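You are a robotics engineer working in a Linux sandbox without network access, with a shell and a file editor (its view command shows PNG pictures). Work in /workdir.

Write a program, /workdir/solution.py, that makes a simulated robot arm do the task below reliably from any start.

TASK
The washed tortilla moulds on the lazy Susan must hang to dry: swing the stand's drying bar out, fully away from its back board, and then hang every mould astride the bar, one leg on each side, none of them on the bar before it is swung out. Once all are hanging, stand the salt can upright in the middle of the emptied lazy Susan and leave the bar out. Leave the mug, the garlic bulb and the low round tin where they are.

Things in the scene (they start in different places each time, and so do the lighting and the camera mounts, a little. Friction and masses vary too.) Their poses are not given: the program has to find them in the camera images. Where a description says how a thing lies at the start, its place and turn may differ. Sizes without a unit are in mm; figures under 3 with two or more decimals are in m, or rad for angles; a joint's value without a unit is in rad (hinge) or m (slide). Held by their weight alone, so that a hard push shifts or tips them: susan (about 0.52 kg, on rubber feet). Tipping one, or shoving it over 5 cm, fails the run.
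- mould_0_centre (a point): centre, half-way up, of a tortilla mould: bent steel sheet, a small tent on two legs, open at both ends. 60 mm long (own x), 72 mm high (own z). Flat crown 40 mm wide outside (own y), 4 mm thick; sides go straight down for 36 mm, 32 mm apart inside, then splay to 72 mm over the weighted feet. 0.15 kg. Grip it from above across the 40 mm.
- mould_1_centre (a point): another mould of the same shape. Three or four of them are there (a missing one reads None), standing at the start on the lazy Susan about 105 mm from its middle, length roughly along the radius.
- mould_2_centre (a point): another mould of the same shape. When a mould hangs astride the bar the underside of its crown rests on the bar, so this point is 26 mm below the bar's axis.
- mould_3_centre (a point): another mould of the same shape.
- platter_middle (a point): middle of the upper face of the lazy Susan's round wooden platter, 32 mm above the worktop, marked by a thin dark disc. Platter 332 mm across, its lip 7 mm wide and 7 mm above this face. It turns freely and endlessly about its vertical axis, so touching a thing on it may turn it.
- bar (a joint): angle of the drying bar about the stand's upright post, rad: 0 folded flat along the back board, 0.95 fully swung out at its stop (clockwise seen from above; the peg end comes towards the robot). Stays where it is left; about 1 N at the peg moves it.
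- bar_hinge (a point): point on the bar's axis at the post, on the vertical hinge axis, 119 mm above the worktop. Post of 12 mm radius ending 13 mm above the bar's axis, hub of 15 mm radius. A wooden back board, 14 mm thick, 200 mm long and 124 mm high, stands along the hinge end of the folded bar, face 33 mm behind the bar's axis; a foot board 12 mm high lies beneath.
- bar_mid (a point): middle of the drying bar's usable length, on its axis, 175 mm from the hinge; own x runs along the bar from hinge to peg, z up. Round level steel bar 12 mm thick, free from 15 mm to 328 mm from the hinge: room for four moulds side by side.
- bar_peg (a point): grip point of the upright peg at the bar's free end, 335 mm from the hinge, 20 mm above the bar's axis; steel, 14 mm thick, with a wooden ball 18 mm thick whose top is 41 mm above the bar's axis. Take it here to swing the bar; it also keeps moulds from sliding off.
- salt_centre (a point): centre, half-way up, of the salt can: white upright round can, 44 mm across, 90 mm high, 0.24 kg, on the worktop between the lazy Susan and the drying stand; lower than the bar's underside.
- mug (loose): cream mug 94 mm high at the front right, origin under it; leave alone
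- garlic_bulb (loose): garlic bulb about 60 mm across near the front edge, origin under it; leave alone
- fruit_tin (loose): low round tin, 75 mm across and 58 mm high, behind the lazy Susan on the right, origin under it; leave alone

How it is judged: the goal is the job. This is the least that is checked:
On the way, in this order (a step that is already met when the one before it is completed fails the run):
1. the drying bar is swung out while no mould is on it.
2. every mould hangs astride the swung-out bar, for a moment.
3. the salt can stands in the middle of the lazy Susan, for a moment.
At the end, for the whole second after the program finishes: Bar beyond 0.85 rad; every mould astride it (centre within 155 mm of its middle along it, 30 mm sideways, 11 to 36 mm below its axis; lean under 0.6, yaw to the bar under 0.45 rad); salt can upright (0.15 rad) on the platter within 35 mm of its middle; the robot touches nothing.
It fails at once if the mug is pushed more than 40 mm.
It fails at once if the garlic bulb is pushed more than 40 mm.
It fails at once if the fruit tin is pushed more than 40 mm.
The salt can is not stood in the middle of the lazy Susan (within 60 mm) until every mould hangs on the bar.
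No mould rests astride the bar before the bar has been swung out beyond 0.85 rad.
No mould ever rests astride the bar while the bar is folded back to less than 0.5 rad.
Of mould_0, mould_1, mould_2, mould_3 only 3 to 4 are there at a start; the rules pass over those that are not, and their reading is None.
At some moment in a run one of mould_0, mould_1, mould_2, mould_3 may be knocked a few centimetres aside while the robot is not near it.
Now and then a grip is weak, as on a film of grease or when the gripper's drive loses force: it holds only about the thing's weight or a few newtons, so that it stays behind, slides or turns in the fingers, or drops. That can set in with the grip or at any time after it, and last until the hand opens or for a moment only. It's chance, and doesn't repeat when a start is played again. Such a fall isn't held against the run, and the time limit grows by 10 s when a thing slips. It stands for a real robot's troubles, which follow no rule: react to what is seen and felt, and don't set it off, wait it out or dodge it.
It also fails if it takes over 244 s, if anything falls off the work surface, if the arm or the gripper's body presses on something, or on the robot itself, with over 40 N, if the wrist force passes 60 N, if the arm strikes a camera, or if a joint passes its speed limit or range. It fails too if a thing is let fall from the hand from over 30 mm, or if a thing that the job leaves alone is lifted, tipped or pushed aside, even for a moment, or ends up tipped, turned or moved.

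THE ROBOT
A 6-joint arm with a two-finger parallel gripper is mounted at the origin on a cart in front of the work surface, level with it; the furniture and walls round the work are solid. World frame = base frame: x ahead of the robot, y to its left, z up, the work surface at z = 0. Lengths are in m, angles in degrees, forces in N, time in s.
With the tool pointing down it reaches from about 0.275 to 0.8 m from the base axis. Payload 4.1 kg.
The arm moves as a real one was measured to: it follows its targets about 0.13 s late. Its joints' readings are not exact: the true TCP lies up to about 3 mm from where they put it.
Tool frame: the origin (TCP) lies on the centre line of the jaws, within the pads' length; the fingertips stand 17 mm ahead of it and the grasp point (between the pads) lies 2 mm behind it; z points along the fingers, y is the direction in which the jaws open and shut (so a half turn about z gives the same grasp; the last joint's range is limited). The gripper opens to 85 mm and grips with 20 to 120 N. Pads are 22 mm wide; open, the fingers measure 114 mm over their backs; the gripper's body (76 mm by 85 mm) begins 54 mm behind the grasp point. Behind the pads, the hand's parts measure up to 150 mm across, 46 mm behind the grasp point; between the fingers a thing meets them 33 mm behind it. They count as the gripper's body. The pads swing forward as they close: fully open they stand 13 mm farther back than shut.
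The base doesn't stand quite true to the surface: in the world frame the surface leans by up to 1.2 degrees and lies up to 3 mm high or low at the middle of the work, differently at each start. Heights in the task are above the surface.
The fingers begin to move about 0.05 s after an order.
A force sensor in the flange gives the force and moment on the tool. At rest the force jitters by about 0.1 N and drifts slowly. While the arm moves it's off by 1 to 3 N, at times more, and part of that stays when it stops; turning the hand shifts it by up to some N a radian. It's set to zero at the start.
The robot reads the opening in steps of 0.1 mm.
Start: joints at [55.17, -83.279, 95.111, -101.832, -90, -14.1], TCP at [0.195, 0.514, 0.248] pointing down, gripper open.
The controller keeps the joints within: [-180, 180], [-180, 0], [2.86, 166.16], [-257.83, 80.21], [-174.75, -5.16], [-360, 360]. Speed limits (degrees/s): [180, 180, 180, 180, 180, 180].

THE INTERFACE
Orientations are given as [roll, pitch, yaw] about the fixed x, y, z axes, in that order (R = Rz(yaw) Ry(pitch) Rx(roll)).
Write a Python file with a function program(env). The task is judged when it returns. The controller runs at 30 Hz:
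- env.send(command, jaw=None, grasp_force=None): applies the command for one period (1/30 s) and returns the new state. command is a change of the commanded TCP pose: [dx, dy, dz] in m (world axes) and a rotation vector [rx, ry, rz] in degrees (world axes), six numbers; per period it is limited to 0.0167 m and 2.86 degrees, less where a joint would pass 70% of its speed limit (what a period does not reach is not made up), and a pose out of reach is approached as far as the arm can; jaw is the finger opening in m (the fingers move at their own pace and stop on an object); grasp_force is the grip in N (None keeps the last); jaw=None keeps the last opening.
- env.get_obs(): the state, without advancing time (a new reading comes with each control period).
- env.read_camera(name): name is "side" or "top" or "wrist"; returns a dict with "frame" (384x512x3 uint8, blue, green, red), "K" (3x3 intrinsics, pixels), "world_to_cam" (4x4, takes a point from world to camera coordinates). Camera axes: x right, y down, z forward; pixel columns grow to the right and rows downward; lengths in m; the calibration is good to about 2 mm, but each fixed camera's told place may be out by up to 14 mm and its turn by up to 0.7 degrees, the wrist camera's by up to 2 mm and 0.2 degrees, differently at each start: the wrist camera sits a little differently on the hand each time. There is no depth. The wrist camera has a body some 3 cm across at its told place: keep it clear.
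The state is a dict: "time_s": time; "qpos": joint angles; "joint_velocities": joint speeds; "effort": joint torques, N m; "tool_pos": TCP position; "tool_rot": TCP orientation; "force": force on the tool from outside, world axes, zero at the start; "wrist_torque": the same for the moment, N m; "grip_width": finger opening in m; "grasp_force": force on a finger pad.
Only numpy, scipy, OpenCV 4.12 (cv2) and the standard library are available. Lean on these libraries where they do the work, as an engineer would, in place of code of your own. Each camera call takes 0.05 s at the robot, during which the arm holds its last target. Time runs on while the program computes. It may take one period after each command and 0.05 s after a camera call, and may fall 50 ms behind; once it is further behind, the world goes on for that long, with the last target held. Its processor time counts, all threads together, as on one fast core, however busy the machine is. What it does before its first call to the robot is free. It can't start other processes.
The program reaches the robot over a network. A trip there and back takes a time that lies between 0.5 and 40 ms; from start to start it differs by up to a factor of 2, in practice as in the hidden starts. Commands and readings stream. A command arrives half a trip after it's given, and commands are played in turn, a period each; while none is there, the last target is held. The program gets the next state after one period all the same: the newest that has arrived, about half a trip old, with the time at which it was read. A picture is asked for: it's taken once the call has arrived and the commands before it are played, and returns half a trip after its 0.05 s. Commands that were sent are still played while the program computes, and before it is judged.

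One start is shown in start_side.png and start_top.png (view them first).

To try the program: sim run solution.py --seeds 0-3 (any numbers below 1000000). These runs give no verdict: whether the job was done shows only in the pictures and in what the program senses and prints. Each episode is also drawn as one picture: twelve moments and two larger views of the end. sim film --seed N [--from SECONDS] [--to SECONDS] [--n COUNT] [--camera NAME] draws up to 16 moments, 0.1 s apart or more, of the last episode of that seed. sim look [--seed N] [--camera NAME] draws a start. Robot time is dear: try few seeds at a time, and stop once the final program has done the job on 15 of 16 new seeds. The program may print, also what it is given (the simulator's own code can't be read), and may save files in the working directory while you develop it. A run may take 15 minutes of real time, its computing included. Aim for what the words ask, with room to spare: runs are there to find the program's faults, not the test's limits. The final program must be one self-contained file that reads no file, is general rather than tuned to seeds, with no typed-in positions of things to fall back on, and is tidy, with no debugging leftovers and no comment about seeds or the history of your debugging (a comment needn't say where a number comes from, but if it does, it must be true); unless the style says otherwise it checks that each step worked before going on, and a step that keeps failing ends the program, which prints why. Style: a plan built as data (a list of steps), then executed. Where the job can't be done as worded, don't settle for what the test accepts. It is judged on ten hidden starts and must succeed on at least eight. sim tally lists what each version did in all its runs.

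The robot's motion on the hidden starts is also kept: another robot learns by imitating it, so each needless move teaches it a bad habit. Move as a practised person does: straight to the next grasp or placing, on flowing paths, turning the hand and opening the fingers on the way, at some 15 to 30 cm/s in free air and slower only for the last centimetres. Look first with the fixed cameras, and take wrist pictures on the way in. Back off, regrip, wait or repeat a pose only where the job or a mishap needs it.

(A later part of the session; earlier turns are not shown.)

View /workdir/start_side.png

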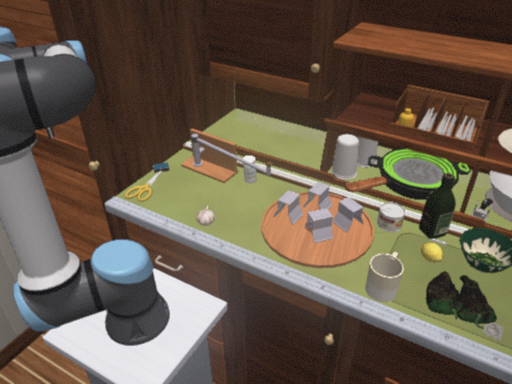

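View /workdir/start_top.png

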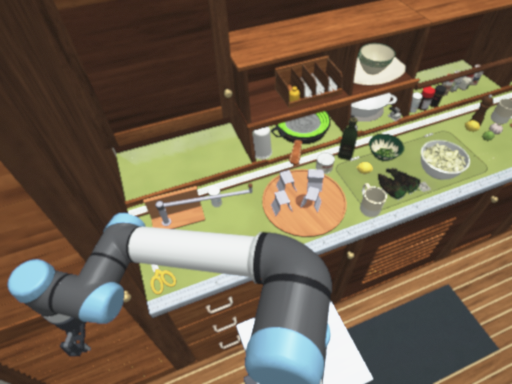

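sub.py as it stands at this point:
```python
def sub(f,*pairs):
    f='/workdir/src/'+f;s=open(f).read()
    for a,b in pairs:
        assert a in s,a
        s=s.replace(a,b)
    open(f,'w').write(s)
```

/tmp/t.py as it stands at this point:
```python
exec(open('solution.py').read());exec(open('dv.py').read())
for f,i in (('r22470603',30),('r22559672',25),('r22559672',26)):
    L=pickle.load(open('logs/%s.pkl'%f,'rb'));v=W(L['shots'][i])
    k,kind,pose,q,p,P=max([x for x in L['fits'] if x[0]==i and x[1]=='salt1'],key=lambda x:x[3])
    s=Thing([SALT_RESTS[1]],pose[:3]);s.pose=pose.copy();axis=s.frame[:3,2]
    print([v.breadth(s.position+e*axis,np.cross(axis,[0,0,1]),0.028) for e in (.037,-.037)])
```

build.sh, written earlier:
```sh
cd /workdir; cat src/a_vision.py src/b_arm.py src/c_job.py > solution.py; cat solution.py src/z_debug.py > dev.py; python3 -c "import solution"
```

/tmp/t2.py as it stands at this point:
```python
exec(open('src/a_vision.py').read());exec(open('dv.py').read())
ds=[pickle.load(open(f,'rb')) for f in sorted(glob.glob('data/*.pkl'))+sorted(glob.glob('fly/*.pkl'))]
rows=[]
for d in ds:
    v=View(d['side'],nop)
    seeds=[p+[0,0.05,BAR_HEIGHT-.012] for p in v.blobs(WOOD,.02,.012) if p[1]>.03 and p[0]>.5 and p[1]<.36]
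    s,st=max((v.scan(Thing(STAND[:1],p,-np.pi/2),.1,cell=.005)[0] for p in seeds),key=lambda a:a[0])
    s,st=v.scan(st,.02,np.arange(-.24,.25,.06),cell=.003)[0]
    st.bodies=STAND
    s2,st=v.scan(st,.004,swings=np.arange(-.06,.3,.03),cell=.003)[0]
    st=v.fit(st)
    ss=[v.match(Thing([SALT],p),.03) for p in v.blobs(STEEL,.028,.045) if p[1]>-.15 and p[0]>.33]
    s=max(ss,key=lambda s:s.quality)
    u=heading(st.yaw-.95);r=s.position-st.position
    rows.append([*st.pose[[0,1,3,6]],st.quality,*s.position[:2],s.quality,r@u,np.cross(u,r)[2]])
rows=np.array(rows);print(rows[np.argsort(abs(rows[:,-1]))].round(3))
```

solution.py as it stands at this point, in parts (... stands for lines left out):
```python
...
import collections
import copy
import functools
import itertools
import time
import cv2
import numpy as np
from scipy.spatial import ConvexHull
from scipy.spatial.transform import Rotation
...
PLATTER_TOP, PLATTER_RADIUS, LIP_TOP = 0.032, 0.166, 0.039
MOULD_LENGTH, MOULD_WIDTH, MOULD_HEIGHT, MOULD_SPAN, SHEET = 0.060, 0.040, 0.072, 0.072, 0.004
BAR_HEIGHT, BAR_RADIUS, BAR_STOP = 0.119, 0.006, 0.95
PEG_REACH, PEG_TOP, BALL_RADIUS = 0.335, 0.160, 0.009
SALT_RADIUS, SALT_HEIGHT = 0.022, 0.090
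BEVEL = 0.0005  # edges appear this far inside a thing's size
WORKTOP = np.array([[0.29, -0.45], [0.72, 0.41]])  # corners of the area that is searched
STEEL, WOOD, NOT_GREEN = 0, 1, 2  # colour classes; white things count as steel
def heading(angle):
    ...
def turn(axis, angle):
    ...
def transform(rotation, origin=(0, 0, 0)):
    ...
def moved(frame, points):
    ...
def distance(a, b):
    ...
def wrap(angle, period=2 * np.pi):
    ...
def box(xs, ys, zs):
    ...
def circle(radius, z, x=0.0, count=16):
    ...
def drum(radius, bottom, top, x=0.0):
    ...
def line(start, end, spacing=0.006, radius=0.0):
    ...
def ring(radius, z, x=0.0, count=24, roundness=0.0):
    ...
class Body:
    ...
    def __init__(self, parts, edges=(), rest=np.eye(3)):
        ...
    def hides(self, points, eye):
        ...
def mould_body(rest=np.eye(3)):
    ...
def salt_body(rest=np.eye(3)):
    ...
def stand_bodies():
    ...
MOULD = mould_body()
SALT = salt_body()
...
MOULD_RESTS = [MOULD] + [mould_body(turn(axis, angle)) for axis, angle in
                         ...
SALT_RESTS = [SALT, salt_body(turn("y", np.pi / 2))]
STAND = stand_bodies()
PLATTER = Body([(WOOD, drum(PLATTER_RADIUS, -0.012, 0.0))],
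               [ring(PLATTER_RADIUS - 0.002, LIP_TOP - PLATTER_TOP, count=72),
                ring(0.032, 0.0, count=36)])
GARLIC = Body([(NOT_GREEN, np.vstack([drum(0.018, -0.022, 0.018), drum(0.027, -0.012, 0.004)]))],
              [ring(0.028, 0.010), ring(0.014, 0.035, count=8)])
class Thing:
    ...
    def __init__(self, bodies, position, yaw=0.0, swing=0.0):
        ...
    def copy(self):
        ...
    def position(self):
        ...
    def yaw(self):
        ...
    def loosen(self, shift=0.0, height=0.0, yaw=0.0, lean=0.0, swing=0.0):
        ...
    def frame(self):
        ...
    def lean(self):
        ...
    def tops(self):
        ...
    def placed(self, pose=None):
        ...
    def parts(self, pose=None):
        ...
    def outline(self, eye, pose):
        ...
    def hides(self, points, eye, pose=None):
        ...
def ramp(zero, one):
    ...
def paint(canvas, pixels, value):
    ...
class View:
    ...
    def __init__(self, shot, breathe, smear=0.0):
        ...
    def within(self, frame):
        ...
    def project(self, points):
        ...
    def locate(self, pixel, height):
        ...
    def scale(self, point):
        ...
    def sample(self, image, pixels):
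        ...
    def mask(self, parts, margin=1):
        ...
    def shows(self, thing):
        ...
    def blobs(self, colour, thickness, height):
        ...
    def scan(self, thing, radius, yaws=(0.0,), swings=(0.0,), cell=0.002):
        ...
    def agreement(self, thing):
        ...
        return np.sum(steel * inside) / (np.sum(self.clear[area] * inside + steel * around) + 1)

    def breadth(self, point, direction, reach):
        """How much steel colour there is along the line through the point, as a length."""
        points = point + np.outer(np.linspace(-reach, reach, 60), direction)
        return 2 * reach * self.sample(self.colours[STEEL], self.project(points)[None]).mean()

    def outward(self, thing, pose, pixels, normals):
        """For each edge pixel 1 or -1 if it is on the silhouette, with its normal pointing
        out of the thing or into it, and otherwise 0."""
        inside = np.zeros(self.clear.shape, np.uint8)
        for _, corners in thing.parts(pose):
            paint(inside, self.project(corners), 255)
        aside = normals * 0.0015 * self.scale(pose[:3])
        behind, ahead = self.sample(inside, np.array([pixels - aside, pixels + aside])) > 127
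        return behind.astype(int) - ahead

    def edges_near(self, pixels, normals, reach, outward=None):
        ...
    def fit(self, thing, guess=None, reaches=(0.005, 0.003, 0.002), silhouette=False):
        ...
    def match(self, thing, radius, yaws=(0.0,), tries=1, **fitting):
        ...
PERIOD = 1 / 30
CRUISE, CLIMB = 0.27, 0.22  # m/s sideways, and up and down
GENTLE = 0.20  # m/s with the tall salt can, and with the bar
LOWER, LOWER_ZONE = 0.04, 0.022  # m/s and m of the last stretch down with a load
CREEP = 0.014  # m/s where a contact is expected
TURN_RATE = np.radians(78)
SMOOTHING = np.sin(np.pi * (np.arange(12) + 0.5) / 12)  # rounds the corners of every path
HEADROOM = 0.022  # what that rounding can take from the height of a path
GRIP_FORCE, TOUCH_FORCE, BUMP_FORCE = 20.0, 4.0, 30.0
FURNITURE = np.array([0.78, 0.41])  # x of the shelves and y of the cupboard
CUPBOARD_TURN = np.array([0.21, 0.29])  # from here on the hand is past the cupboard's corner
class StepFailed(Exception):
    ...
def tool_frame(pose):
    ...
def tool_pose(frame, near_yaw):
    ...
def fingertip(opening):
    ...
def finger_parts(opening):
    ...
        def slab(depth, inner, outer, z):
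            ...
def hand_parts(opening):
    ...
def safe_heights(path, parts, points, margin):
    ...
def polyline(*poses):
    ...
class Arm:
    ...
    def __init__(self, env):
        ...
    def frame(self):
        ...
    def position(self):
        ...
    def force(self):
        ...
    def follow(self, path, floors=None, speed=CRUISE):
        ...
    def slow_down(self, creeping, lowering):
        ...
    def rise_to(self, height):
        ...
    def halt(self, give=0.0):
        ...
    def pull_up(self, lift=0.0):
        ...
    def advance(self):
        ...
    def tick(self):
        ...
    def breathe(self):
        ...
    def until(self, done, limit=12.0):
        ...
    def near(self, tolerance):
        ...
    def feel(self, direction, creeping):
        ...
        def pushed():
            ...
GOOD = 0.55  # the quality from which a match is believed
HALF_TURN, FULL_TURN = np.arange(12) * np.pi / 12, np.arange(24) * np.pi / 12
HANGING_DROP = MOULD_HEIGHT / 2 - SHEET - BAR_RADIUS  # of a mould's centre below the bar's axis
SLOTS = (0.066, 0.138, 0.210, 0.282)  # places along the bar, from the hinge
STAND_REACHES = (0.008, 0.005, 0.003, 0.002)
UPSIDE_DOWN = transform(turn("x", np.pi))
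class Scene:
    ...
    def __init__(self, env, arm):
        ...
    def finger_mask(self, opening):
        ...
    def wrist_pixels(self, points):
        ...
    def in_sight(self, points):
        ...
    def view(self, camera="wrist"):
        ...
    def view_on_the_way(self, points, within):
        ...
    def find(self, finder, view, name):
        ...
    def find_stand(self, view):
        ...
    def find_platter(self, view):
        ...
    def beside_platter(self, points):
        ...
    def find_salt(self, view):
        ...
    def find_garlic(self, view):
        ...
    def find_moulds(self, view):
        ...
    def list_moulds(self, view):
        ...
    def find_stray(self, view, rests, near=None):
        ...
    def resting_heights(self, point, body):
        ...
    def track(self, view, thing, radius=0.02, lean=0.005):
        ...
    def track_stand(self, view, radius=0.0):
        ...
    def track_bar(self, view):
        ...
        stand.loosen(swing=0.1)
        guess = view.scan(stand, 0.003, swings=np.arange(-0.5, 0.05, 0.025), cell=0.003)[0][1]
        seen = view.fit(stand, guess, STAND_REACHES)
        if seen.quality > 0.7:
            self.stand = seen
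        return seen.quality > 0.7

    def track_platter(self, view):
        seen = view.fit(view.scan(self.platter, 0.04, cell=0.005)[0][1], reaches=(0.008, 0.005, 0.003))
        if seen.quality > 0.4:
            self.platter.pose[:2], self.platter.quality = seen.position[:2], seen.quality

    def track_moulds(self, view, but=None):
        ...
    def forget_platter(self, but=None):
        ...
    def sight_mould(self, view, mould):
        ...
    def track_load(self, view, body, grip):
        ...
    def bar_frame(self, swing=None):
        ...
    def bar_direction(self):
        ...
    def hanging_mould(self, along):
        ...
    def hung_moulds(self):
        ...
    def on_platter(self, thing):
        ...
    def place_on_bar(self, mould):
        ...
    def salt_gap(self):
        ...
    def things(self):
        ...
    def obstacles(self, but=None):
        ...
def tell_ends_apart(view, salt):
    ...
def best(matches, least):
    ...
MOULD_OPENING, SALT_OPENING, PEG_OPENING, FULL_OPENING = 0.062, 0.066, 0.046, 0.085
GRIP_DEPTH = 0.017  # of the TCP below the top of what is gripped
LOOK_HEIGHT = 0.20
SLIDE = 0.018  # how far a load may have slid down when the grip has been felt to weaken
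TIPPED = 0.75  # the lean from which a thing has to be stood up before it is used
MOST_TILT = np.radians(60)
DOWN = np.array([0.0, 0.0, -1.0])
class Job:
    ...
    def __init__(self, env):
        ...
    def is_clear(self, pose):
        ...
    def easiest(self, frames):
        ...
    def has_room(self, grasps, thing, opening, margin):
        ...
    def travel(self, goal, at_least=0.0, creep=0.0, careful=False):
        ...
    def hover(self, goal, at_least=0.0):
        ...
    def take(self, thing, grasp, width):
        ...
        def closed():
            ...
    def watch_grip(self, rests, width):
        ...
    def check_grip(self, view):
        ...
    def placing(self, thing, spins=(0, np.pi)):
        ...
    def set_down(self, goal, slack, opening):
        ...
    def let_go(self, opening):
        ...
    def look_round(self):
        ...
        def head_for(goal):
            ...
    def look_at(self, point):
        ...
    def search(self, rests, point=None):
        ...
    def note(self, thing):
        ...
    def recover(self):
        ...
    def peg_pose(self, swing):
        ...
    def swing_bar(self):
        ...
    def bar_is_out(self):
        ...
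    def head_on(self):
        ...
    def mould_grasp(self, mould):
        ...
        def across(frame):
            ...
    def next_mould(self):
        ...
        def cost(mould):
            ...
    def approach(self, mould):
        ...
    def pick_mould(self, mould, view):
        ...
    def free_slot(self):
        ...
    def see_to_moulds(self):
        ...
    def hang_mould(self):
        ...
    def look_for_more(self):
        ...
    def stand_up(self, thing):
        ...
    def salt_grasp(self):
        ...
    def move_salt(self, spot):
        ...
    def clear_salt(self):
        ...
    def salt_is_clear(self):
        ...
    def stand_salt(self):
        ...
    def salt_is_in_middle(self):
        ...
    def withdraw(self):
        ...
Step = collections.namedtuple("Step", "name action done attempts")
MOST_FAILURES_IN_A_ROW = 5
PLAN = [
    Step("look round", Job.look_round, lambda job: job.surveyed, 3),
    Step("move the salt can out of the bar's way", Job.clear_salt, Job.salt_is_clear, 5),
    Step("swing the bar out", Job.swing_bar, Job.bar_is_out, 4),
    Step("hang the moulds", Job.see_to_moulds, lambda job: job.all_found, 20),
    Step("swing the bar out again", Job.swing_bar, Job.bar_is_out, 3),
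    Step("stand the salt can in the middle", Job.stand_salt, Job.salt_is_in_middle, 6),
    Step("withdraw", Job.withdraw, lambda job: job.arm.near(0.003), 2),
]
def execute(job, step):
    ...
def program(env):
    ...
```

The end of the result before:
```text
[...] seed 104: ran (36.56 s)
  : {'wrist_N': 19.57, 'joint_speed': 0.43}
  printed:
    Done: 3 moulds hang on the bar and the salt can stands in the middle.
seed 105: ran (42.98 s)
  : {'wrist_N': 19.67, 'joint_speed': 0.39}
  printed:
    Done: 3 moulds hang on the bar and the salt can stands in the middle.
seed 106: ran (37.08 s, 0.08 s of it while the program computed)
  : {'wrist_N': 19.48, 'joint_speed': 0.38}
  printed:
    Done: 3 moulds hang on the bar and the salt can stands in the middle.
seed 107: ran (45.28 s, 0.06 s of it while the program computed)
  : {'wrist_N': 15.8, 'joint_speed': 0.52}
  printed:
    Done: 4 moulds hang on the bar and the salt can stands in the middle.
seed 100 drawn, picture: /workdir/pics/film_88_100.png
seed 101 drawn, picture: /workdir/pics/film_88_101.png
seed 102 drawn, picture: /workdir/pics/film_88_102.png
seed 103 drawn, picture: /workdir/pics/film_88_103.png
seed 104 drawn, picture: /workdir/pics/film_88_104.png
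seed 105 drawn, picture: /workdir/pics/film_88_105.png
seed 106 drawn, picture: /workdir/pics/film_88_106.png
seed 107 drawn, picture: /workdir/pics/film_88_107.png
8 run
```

```bash
cd /workdir; sim film --seed 101 --from 25.5 --to 29.5 --n 16 --camera wrist;  sim film --seed 101 --from 29.5 --to 35.5 --n 16 --camera wrist; sim film --seed 101 --from 25.8 --to 35 --n 16
```

```text
picture: /workdir/pics/part_7_101.png
picture: /workdir/pics/part_8_101.png
picture: /workdir/pics/part_9_101.png
```

View /workdir/pics/part_7_101.png

View /workdir/pics/part_8_101.png

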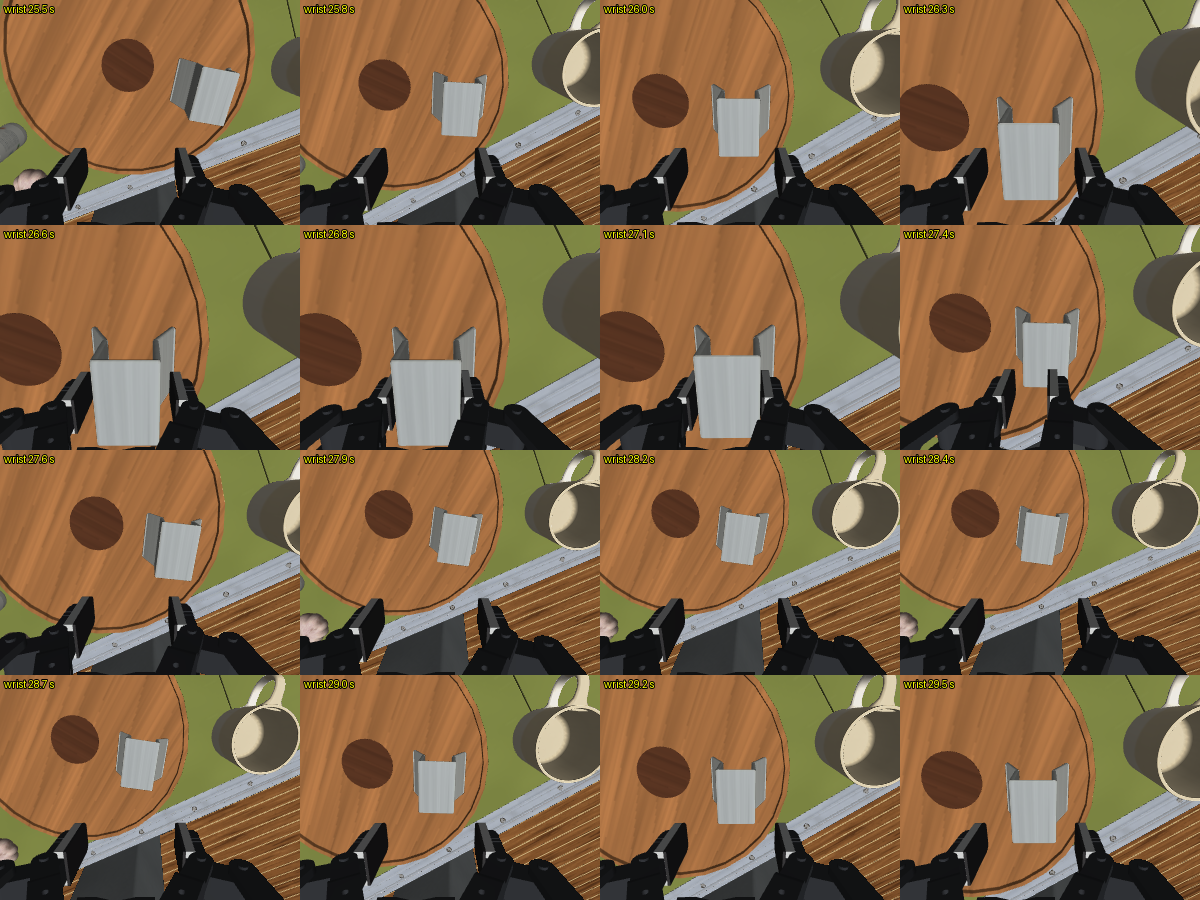

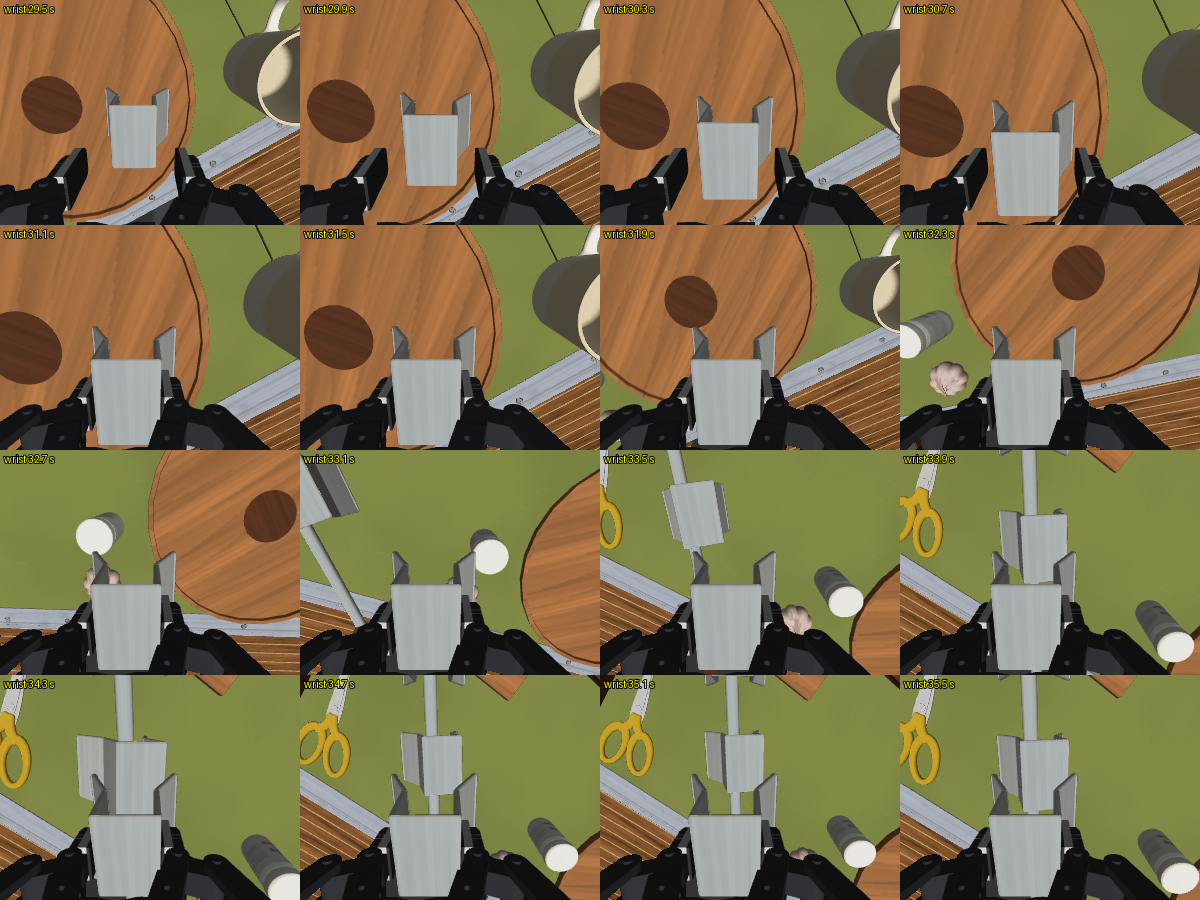

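```bash
cd /workdir; sim film --seed 101 --from 22.5 --to 33.5 --n 16 --camera top; sim film --seed 101 --from 21.5 --to 25 --n 12 --camera wrist
```

View /workdir/pics/part_10_101.png

View /workdir/pics/part_11_101.png

```text
picture: /workdir/pics/part_10_101.png
picture: /workdir/pics/part_11_101.png
```

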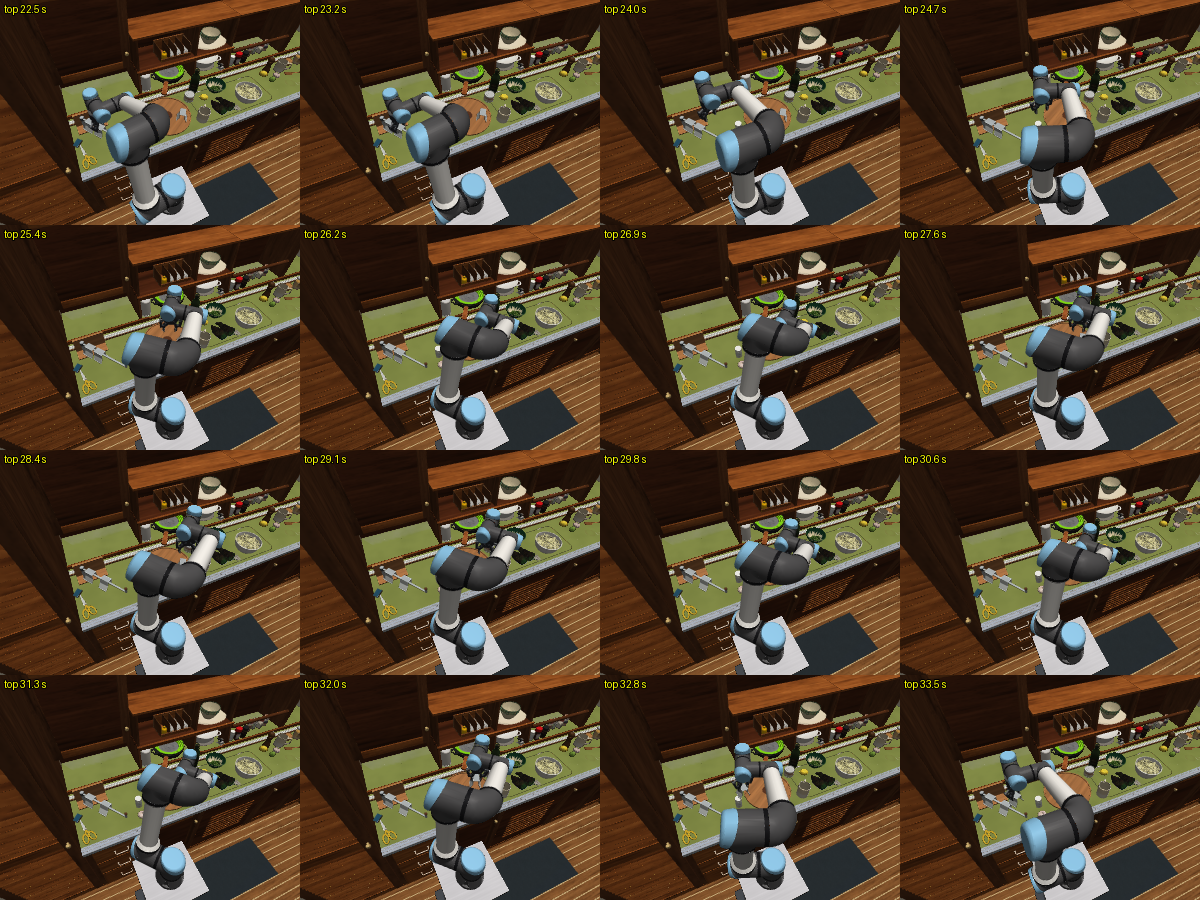

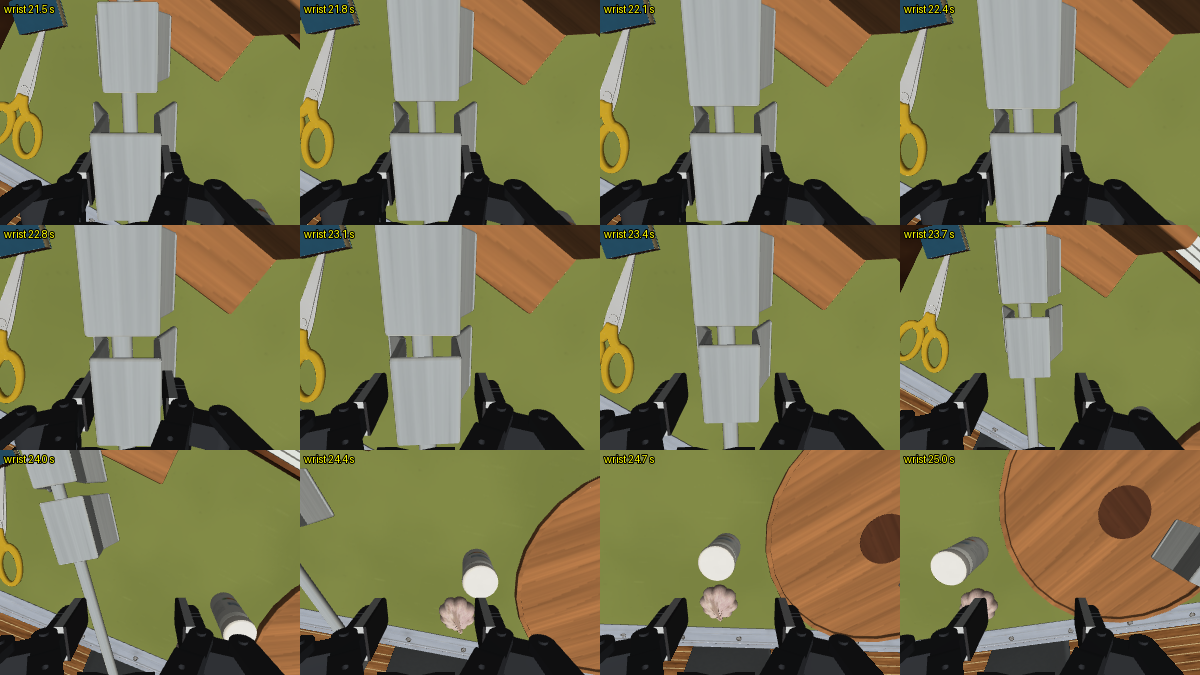

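```bash
cd /workdir; cat > /tmp/pre.py <<'E'
import pickle,glob,os,re,cv2,numpy as np
out=[]
for f in sorted(glob.glob('logs/*.pkl'),key=os.path.getmtime):
    if int(f[6:-4])<21058505: continue
    L=pickle.load(open(f,'rb'));hung=[];pend=None;M=L['msgs']
    for j,m in enumerate(M):
        r=re.search(r'hang_mould #\d+ None \(array\(\[(.*?)\]',m)
        if r: hung=[float(x) for x in r.group(1).split(',')]
        r=re.search(r'track_load #(\d+)',m)
        if r and hung:
            i=int(r.group(1));fits=[x for x in L['fits'] if x[0]==i]
            st=[x for x in L['fits'] if x[0]<=i and x[1]=='stand' and x[3]>.55]
            if any(x[1]=='mould0' for x in fits): out.append((f,L['shots'][i],list(hung),st[-1][2]))
pickle.dump(out,open('/tmp/pre.pkl','wb'));print(len(out))
ims=[cv2.resize(o[1]['frame'],None,fx=.5,fy=.5,interpolation=cv2.INTER_AREA) for o in out][:56]
ims+=[ims[0]*0]*(-len(ims)%8)
cv2.imwrite('/tmp/a.png',np.vstack([np.hstack(ims[i:i+8]) for i in range(0,len(ims),8)]))
E
python3 /tmp/pre.py
```

View /tmp/a.png

```text
49
```

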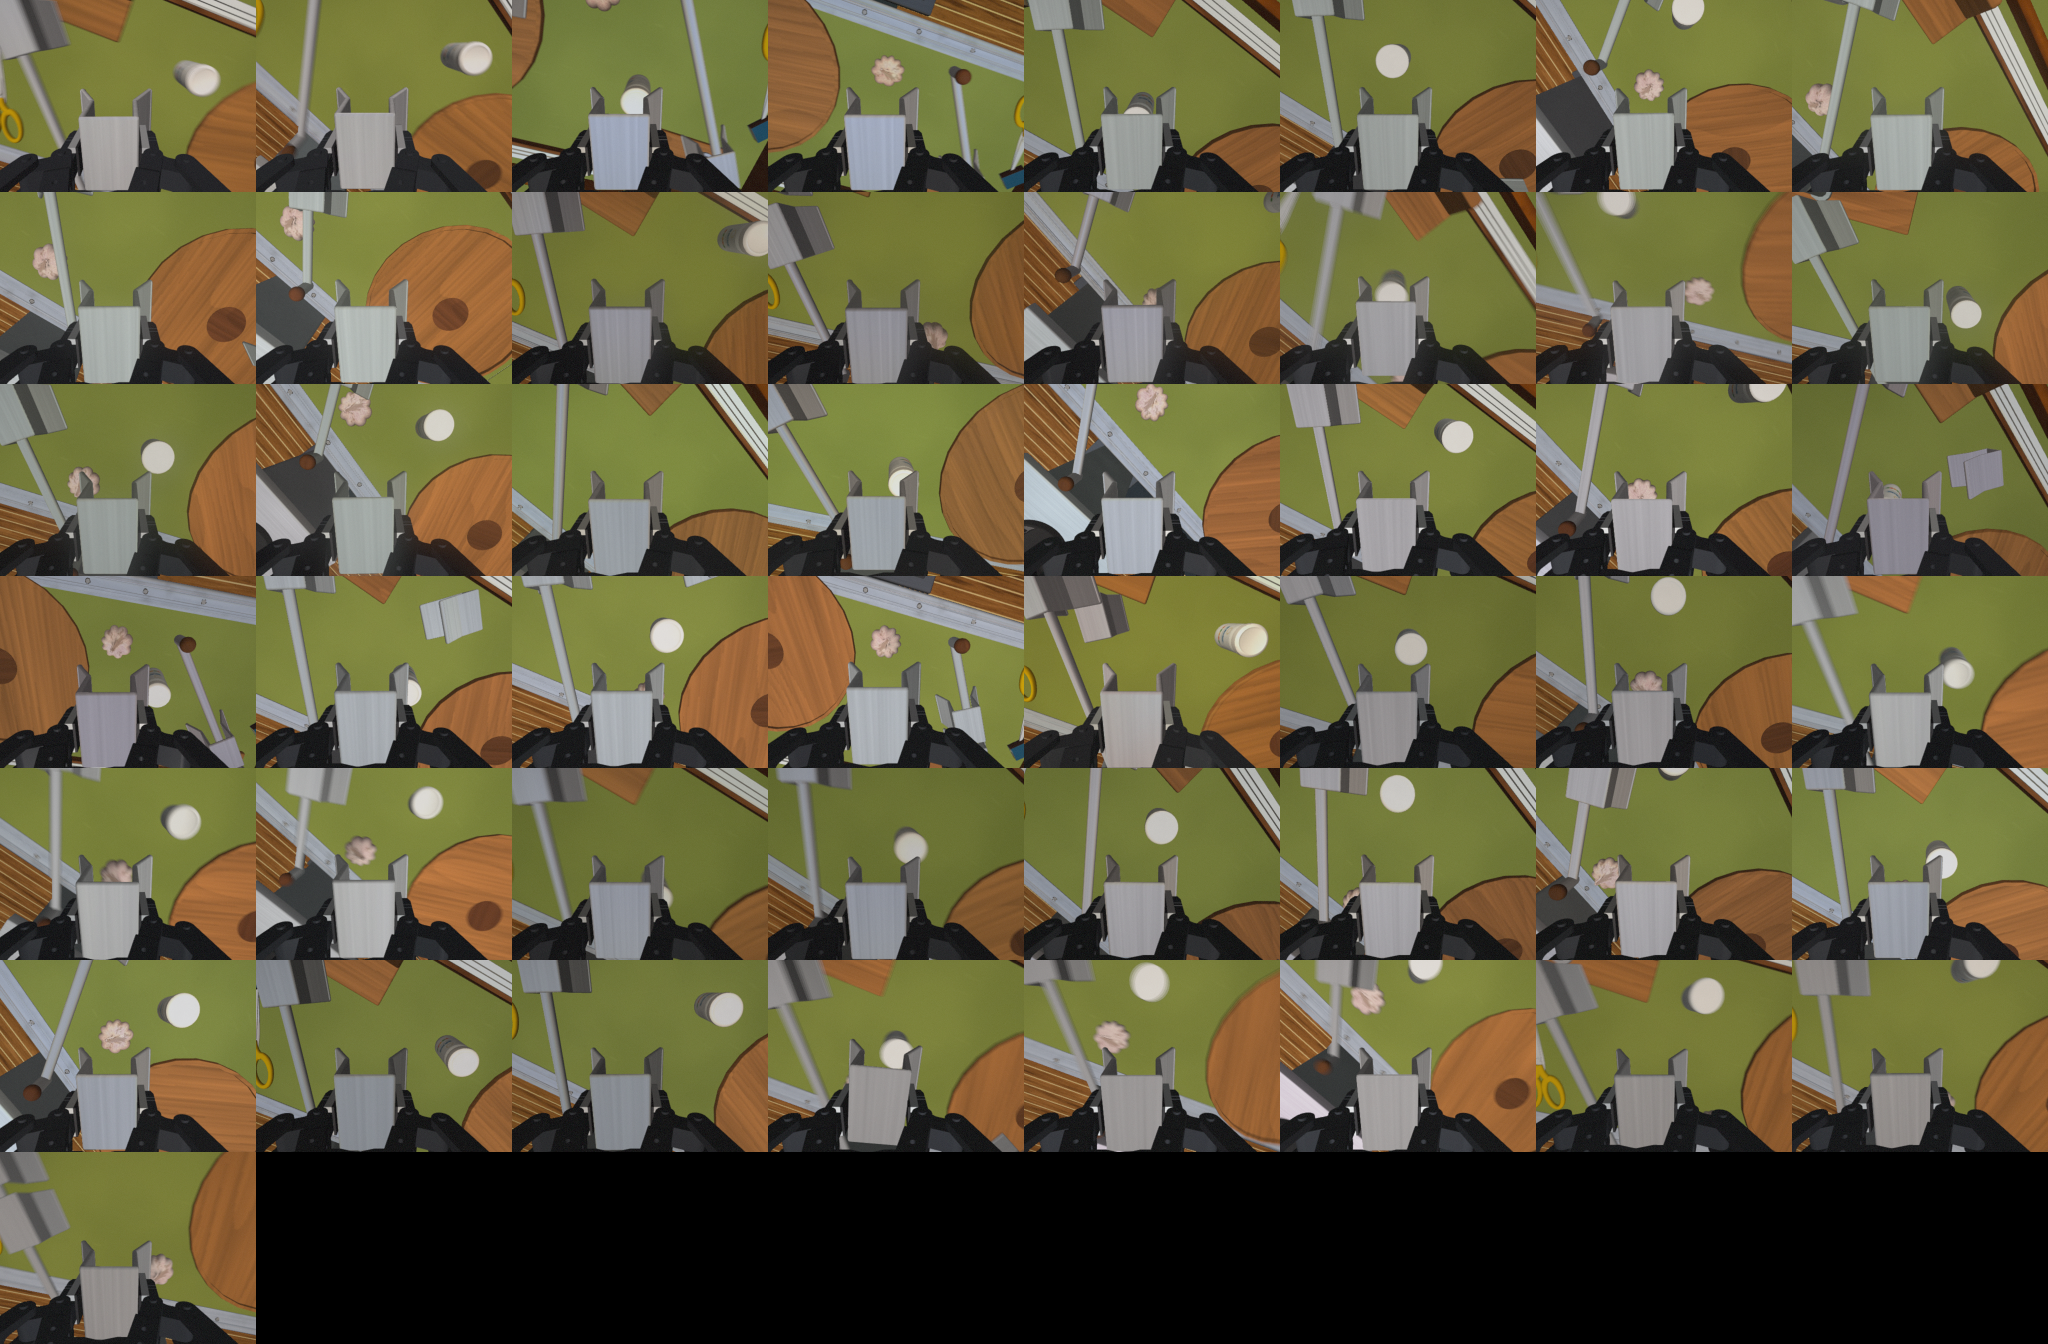

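```bash
cd /workdir; python3 - <<'E'
from sub import sub
sub('a_vision.py',
('''    def outward(self, thing''','''    def covered(self, along):
        """For each of these places on the x axis: -1 if the bar is seen bare there, 1 if steel
        covers it, and 0 if the place is out of sight."""
        side = np.cross([1, 0, 0], self.eye)
        across = np.outer(np.arange(-12, 13) * 0.001, side / np.linalg.norm(side))
        pixels = self.project(np.outer(along, [1, 0, 0])[:, None] + across)
        profile = self.sample(self.lab, pixels)
        contrast = np.linalg.norm(profile[:, 6:] - profile[:, :-6], axis=2)
        outlined = np.minimum(contrast[:, :7], contrast[:, 12:]).max(axis=1) > 10
        steel = self.sample(self.colours[STEEL], pixels).mean(axis=1) > 0.85
        return np.where(steel & ~outlined, 1, -1) * (self.sample(self.clear, pixels).min(axis=1) > 0.5)

    def outward(self, thing'''))
sub('c_job.py',
('''    def track_platter(self''','''    def track_row(self, view):
        """Allow for the outermost hanging mould having been knocked towards the peg."""
        step, crown = 0.002, BAR_RADIUS + SHEET
        ends = np.arange(max(self.hung, default=PEG_REACH) + MOULD_LENGTH / 2, PEG_REACH - 0.012, step)
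        if len(ends) == 0:
            return
        view = view.within(self.bar_frame())
        hidden = view.eye[0] + (ends - view.eye[0]) * view.eye[2] / (view.eye[2] - crown)
        scores = np.convolve(view.covered(hidden), np.ones(round(MOULD_LENGTH / step)))[:len(ends)]
        if scores.max() * step > 0.005:
            self.hung[np.argmax(self.hung)] = ends[scores == scores.max()][-1] - MOULD_LENGTH / 2

    def track_platter(self'''))
E
sh build.sh; cat > /tmp/t.py <<'E'
exec(open('solution.py').read());exec(open('dv.py').read())
for k,(f,s,hung,pose) in enumerate(pickle.load(open('/tmp/pre.pkl','rb'))):
    v=W(s);T=v.camera@CT
    v.mask([(0,moved(T@transform(turn('x',np.pi),(0,0,.019)),c)) for _,c in MOULD.parts],3)
    sc=Scene.__new__(Scene);sc.stand=Thing(STAND,pose[:3]);sc.stand.pose=pose.copy()
    res=[]
    for d,lat in ((0,0),(0,.003),(0,-.003),(.04,0)):
        sc.stand.pose=pose.copy();sc.stand.pose[:3]+=sc.bar_frame()[:3,1]*lat
        sc.hung=[max(hung)-d];sc.track_row(v);res.append(round((sc.hung[0]-max(hung))*1e3))
    c=v.within(sc.bar_frame()).covered(np.arange(max(hung)-.03,.323,.002))
    print('%2d'%k,str(res).ljust(20),''.join(' #.'[x] for x in c[:30])+'|'+''.join(' #.'[x] for x in c[30:]))
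E
python3 /tmp/t.py
```

```text
 0 [0, 0, 0, -2]                        ##############|...................................................                                                               
 1 [0, 0, 0, -40]                                     |  ................................................................#...........
 2 [0, 0, 0, -40]                                    .|...........................................................................................                       
 3 [0, 0, 0, -40]                                     |                        ......................................................
 4 [0, 0, 0, -2]                        ##############|...............................................................                                                   
 5 [0, 0, 0, 0]                                #######|.....................................................................         
 6 [0, 0, 0, -40]                                     |          ................................
 7 [0, 0, 0, -40]                                     |............................................................................................                     
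 8 [0, 0, 0, -40]                                     |   ............................................................               
 9 [0, 0, 0, -2]                             #########|..........................................
10 [0, 0, 0, -2]                 #####################|...........................................................                                                       
11 [0, 0, 0, 0]                            ###########|#............................................                                 
12 [0, 0, 0, -40]                                     | ..........................................
13 [214, 216, 210, -2]                           #####|..................................................................................####                            
14 [0, 0, 0, -40]                                     |            ...........................................................#######.
15 [0, 0, 0, -2]                          ###########.|..............................................                                                                    
16 [0, 0, 0, 0]                            ###########|..........................................##..##....                          
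17 [0, 0, 0, -40]                                     |   .......................................
18 [0, 0, 0, -40]                                     |  ................................................................................                                
19 [0, 0, 0, -40]                                    .|...........................................................                   
20 [0, 0, 0, -40]                                     |                         ..........#.........................................
21 [0, 0, 0, -4]               ######################.|............................................................                                                     
22 [0, 0, 0, -40]                                     |          ........................................................#............
23 [0, 0, 0, -40]                                     |      ..................................................................................      ...                 
24 [0, 0, 0, -2]        ......###################.....|.............................................................................
25 [0, 0, 0, -2]                                #####.|......................................................................                                            
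26 [8, 8, 6, 8]                                       |####......................................................................        
27 [6, 6, 6, 6]                          #############|#.............................................
28 [0, 0, 0, -2]                      ###############.|..........................................................                                                      
29 [0, 0, 0, -2]                            #########.|.......................................................                                                           
30 [0, 0, 0, -40]                                     |   ...........................................................................
31 [0, 0, 0, -2]                                ######|.........................................................                                                         
32 [0, 0, 0, -40]                                    .|.....................................................###...................   
33 [0, 0, 0, -6]                     ################.|.......................####...............
34 [0, 0, 0, -2]                     #################|..............................................................                                                    
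35 [0, 0, 0, -2]                               ######.|......................................................###................     
36 [0, 0, 0, -40]                                     |        ............................................   ...............      ...                                   
37 [0, 0, 0, -2]                             #########|........................................................................      
38 [0, 0, 0, -4]                      ################|..........................................
39 [0, 0, 0, -2]                            ##########|...................................................................                                               
40 [0, 0, 0, -40]                                     |            ..................................................................
41 [0, 0, 0, -2]               #######################|........................................................                                                          
42 [0, 0, 0, -2]                       ###############|..............................................................                
43 [0, 0, 0, -2]                                   ###|..........................................................                                                        
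44 [0, 152, 0, -6]                        #########...|.................................................###.....                     
45 [0, 0, 0, -4]                         ############.|...................#.###.##...............
46 [0, 0, 0, -2]                                   ###|...................................................                                                               
47 [0, 0, 0, -2]                      ################|........................................................#.....                
48 [0, 0, 0, -2]                  ####################|#.........................#....
```

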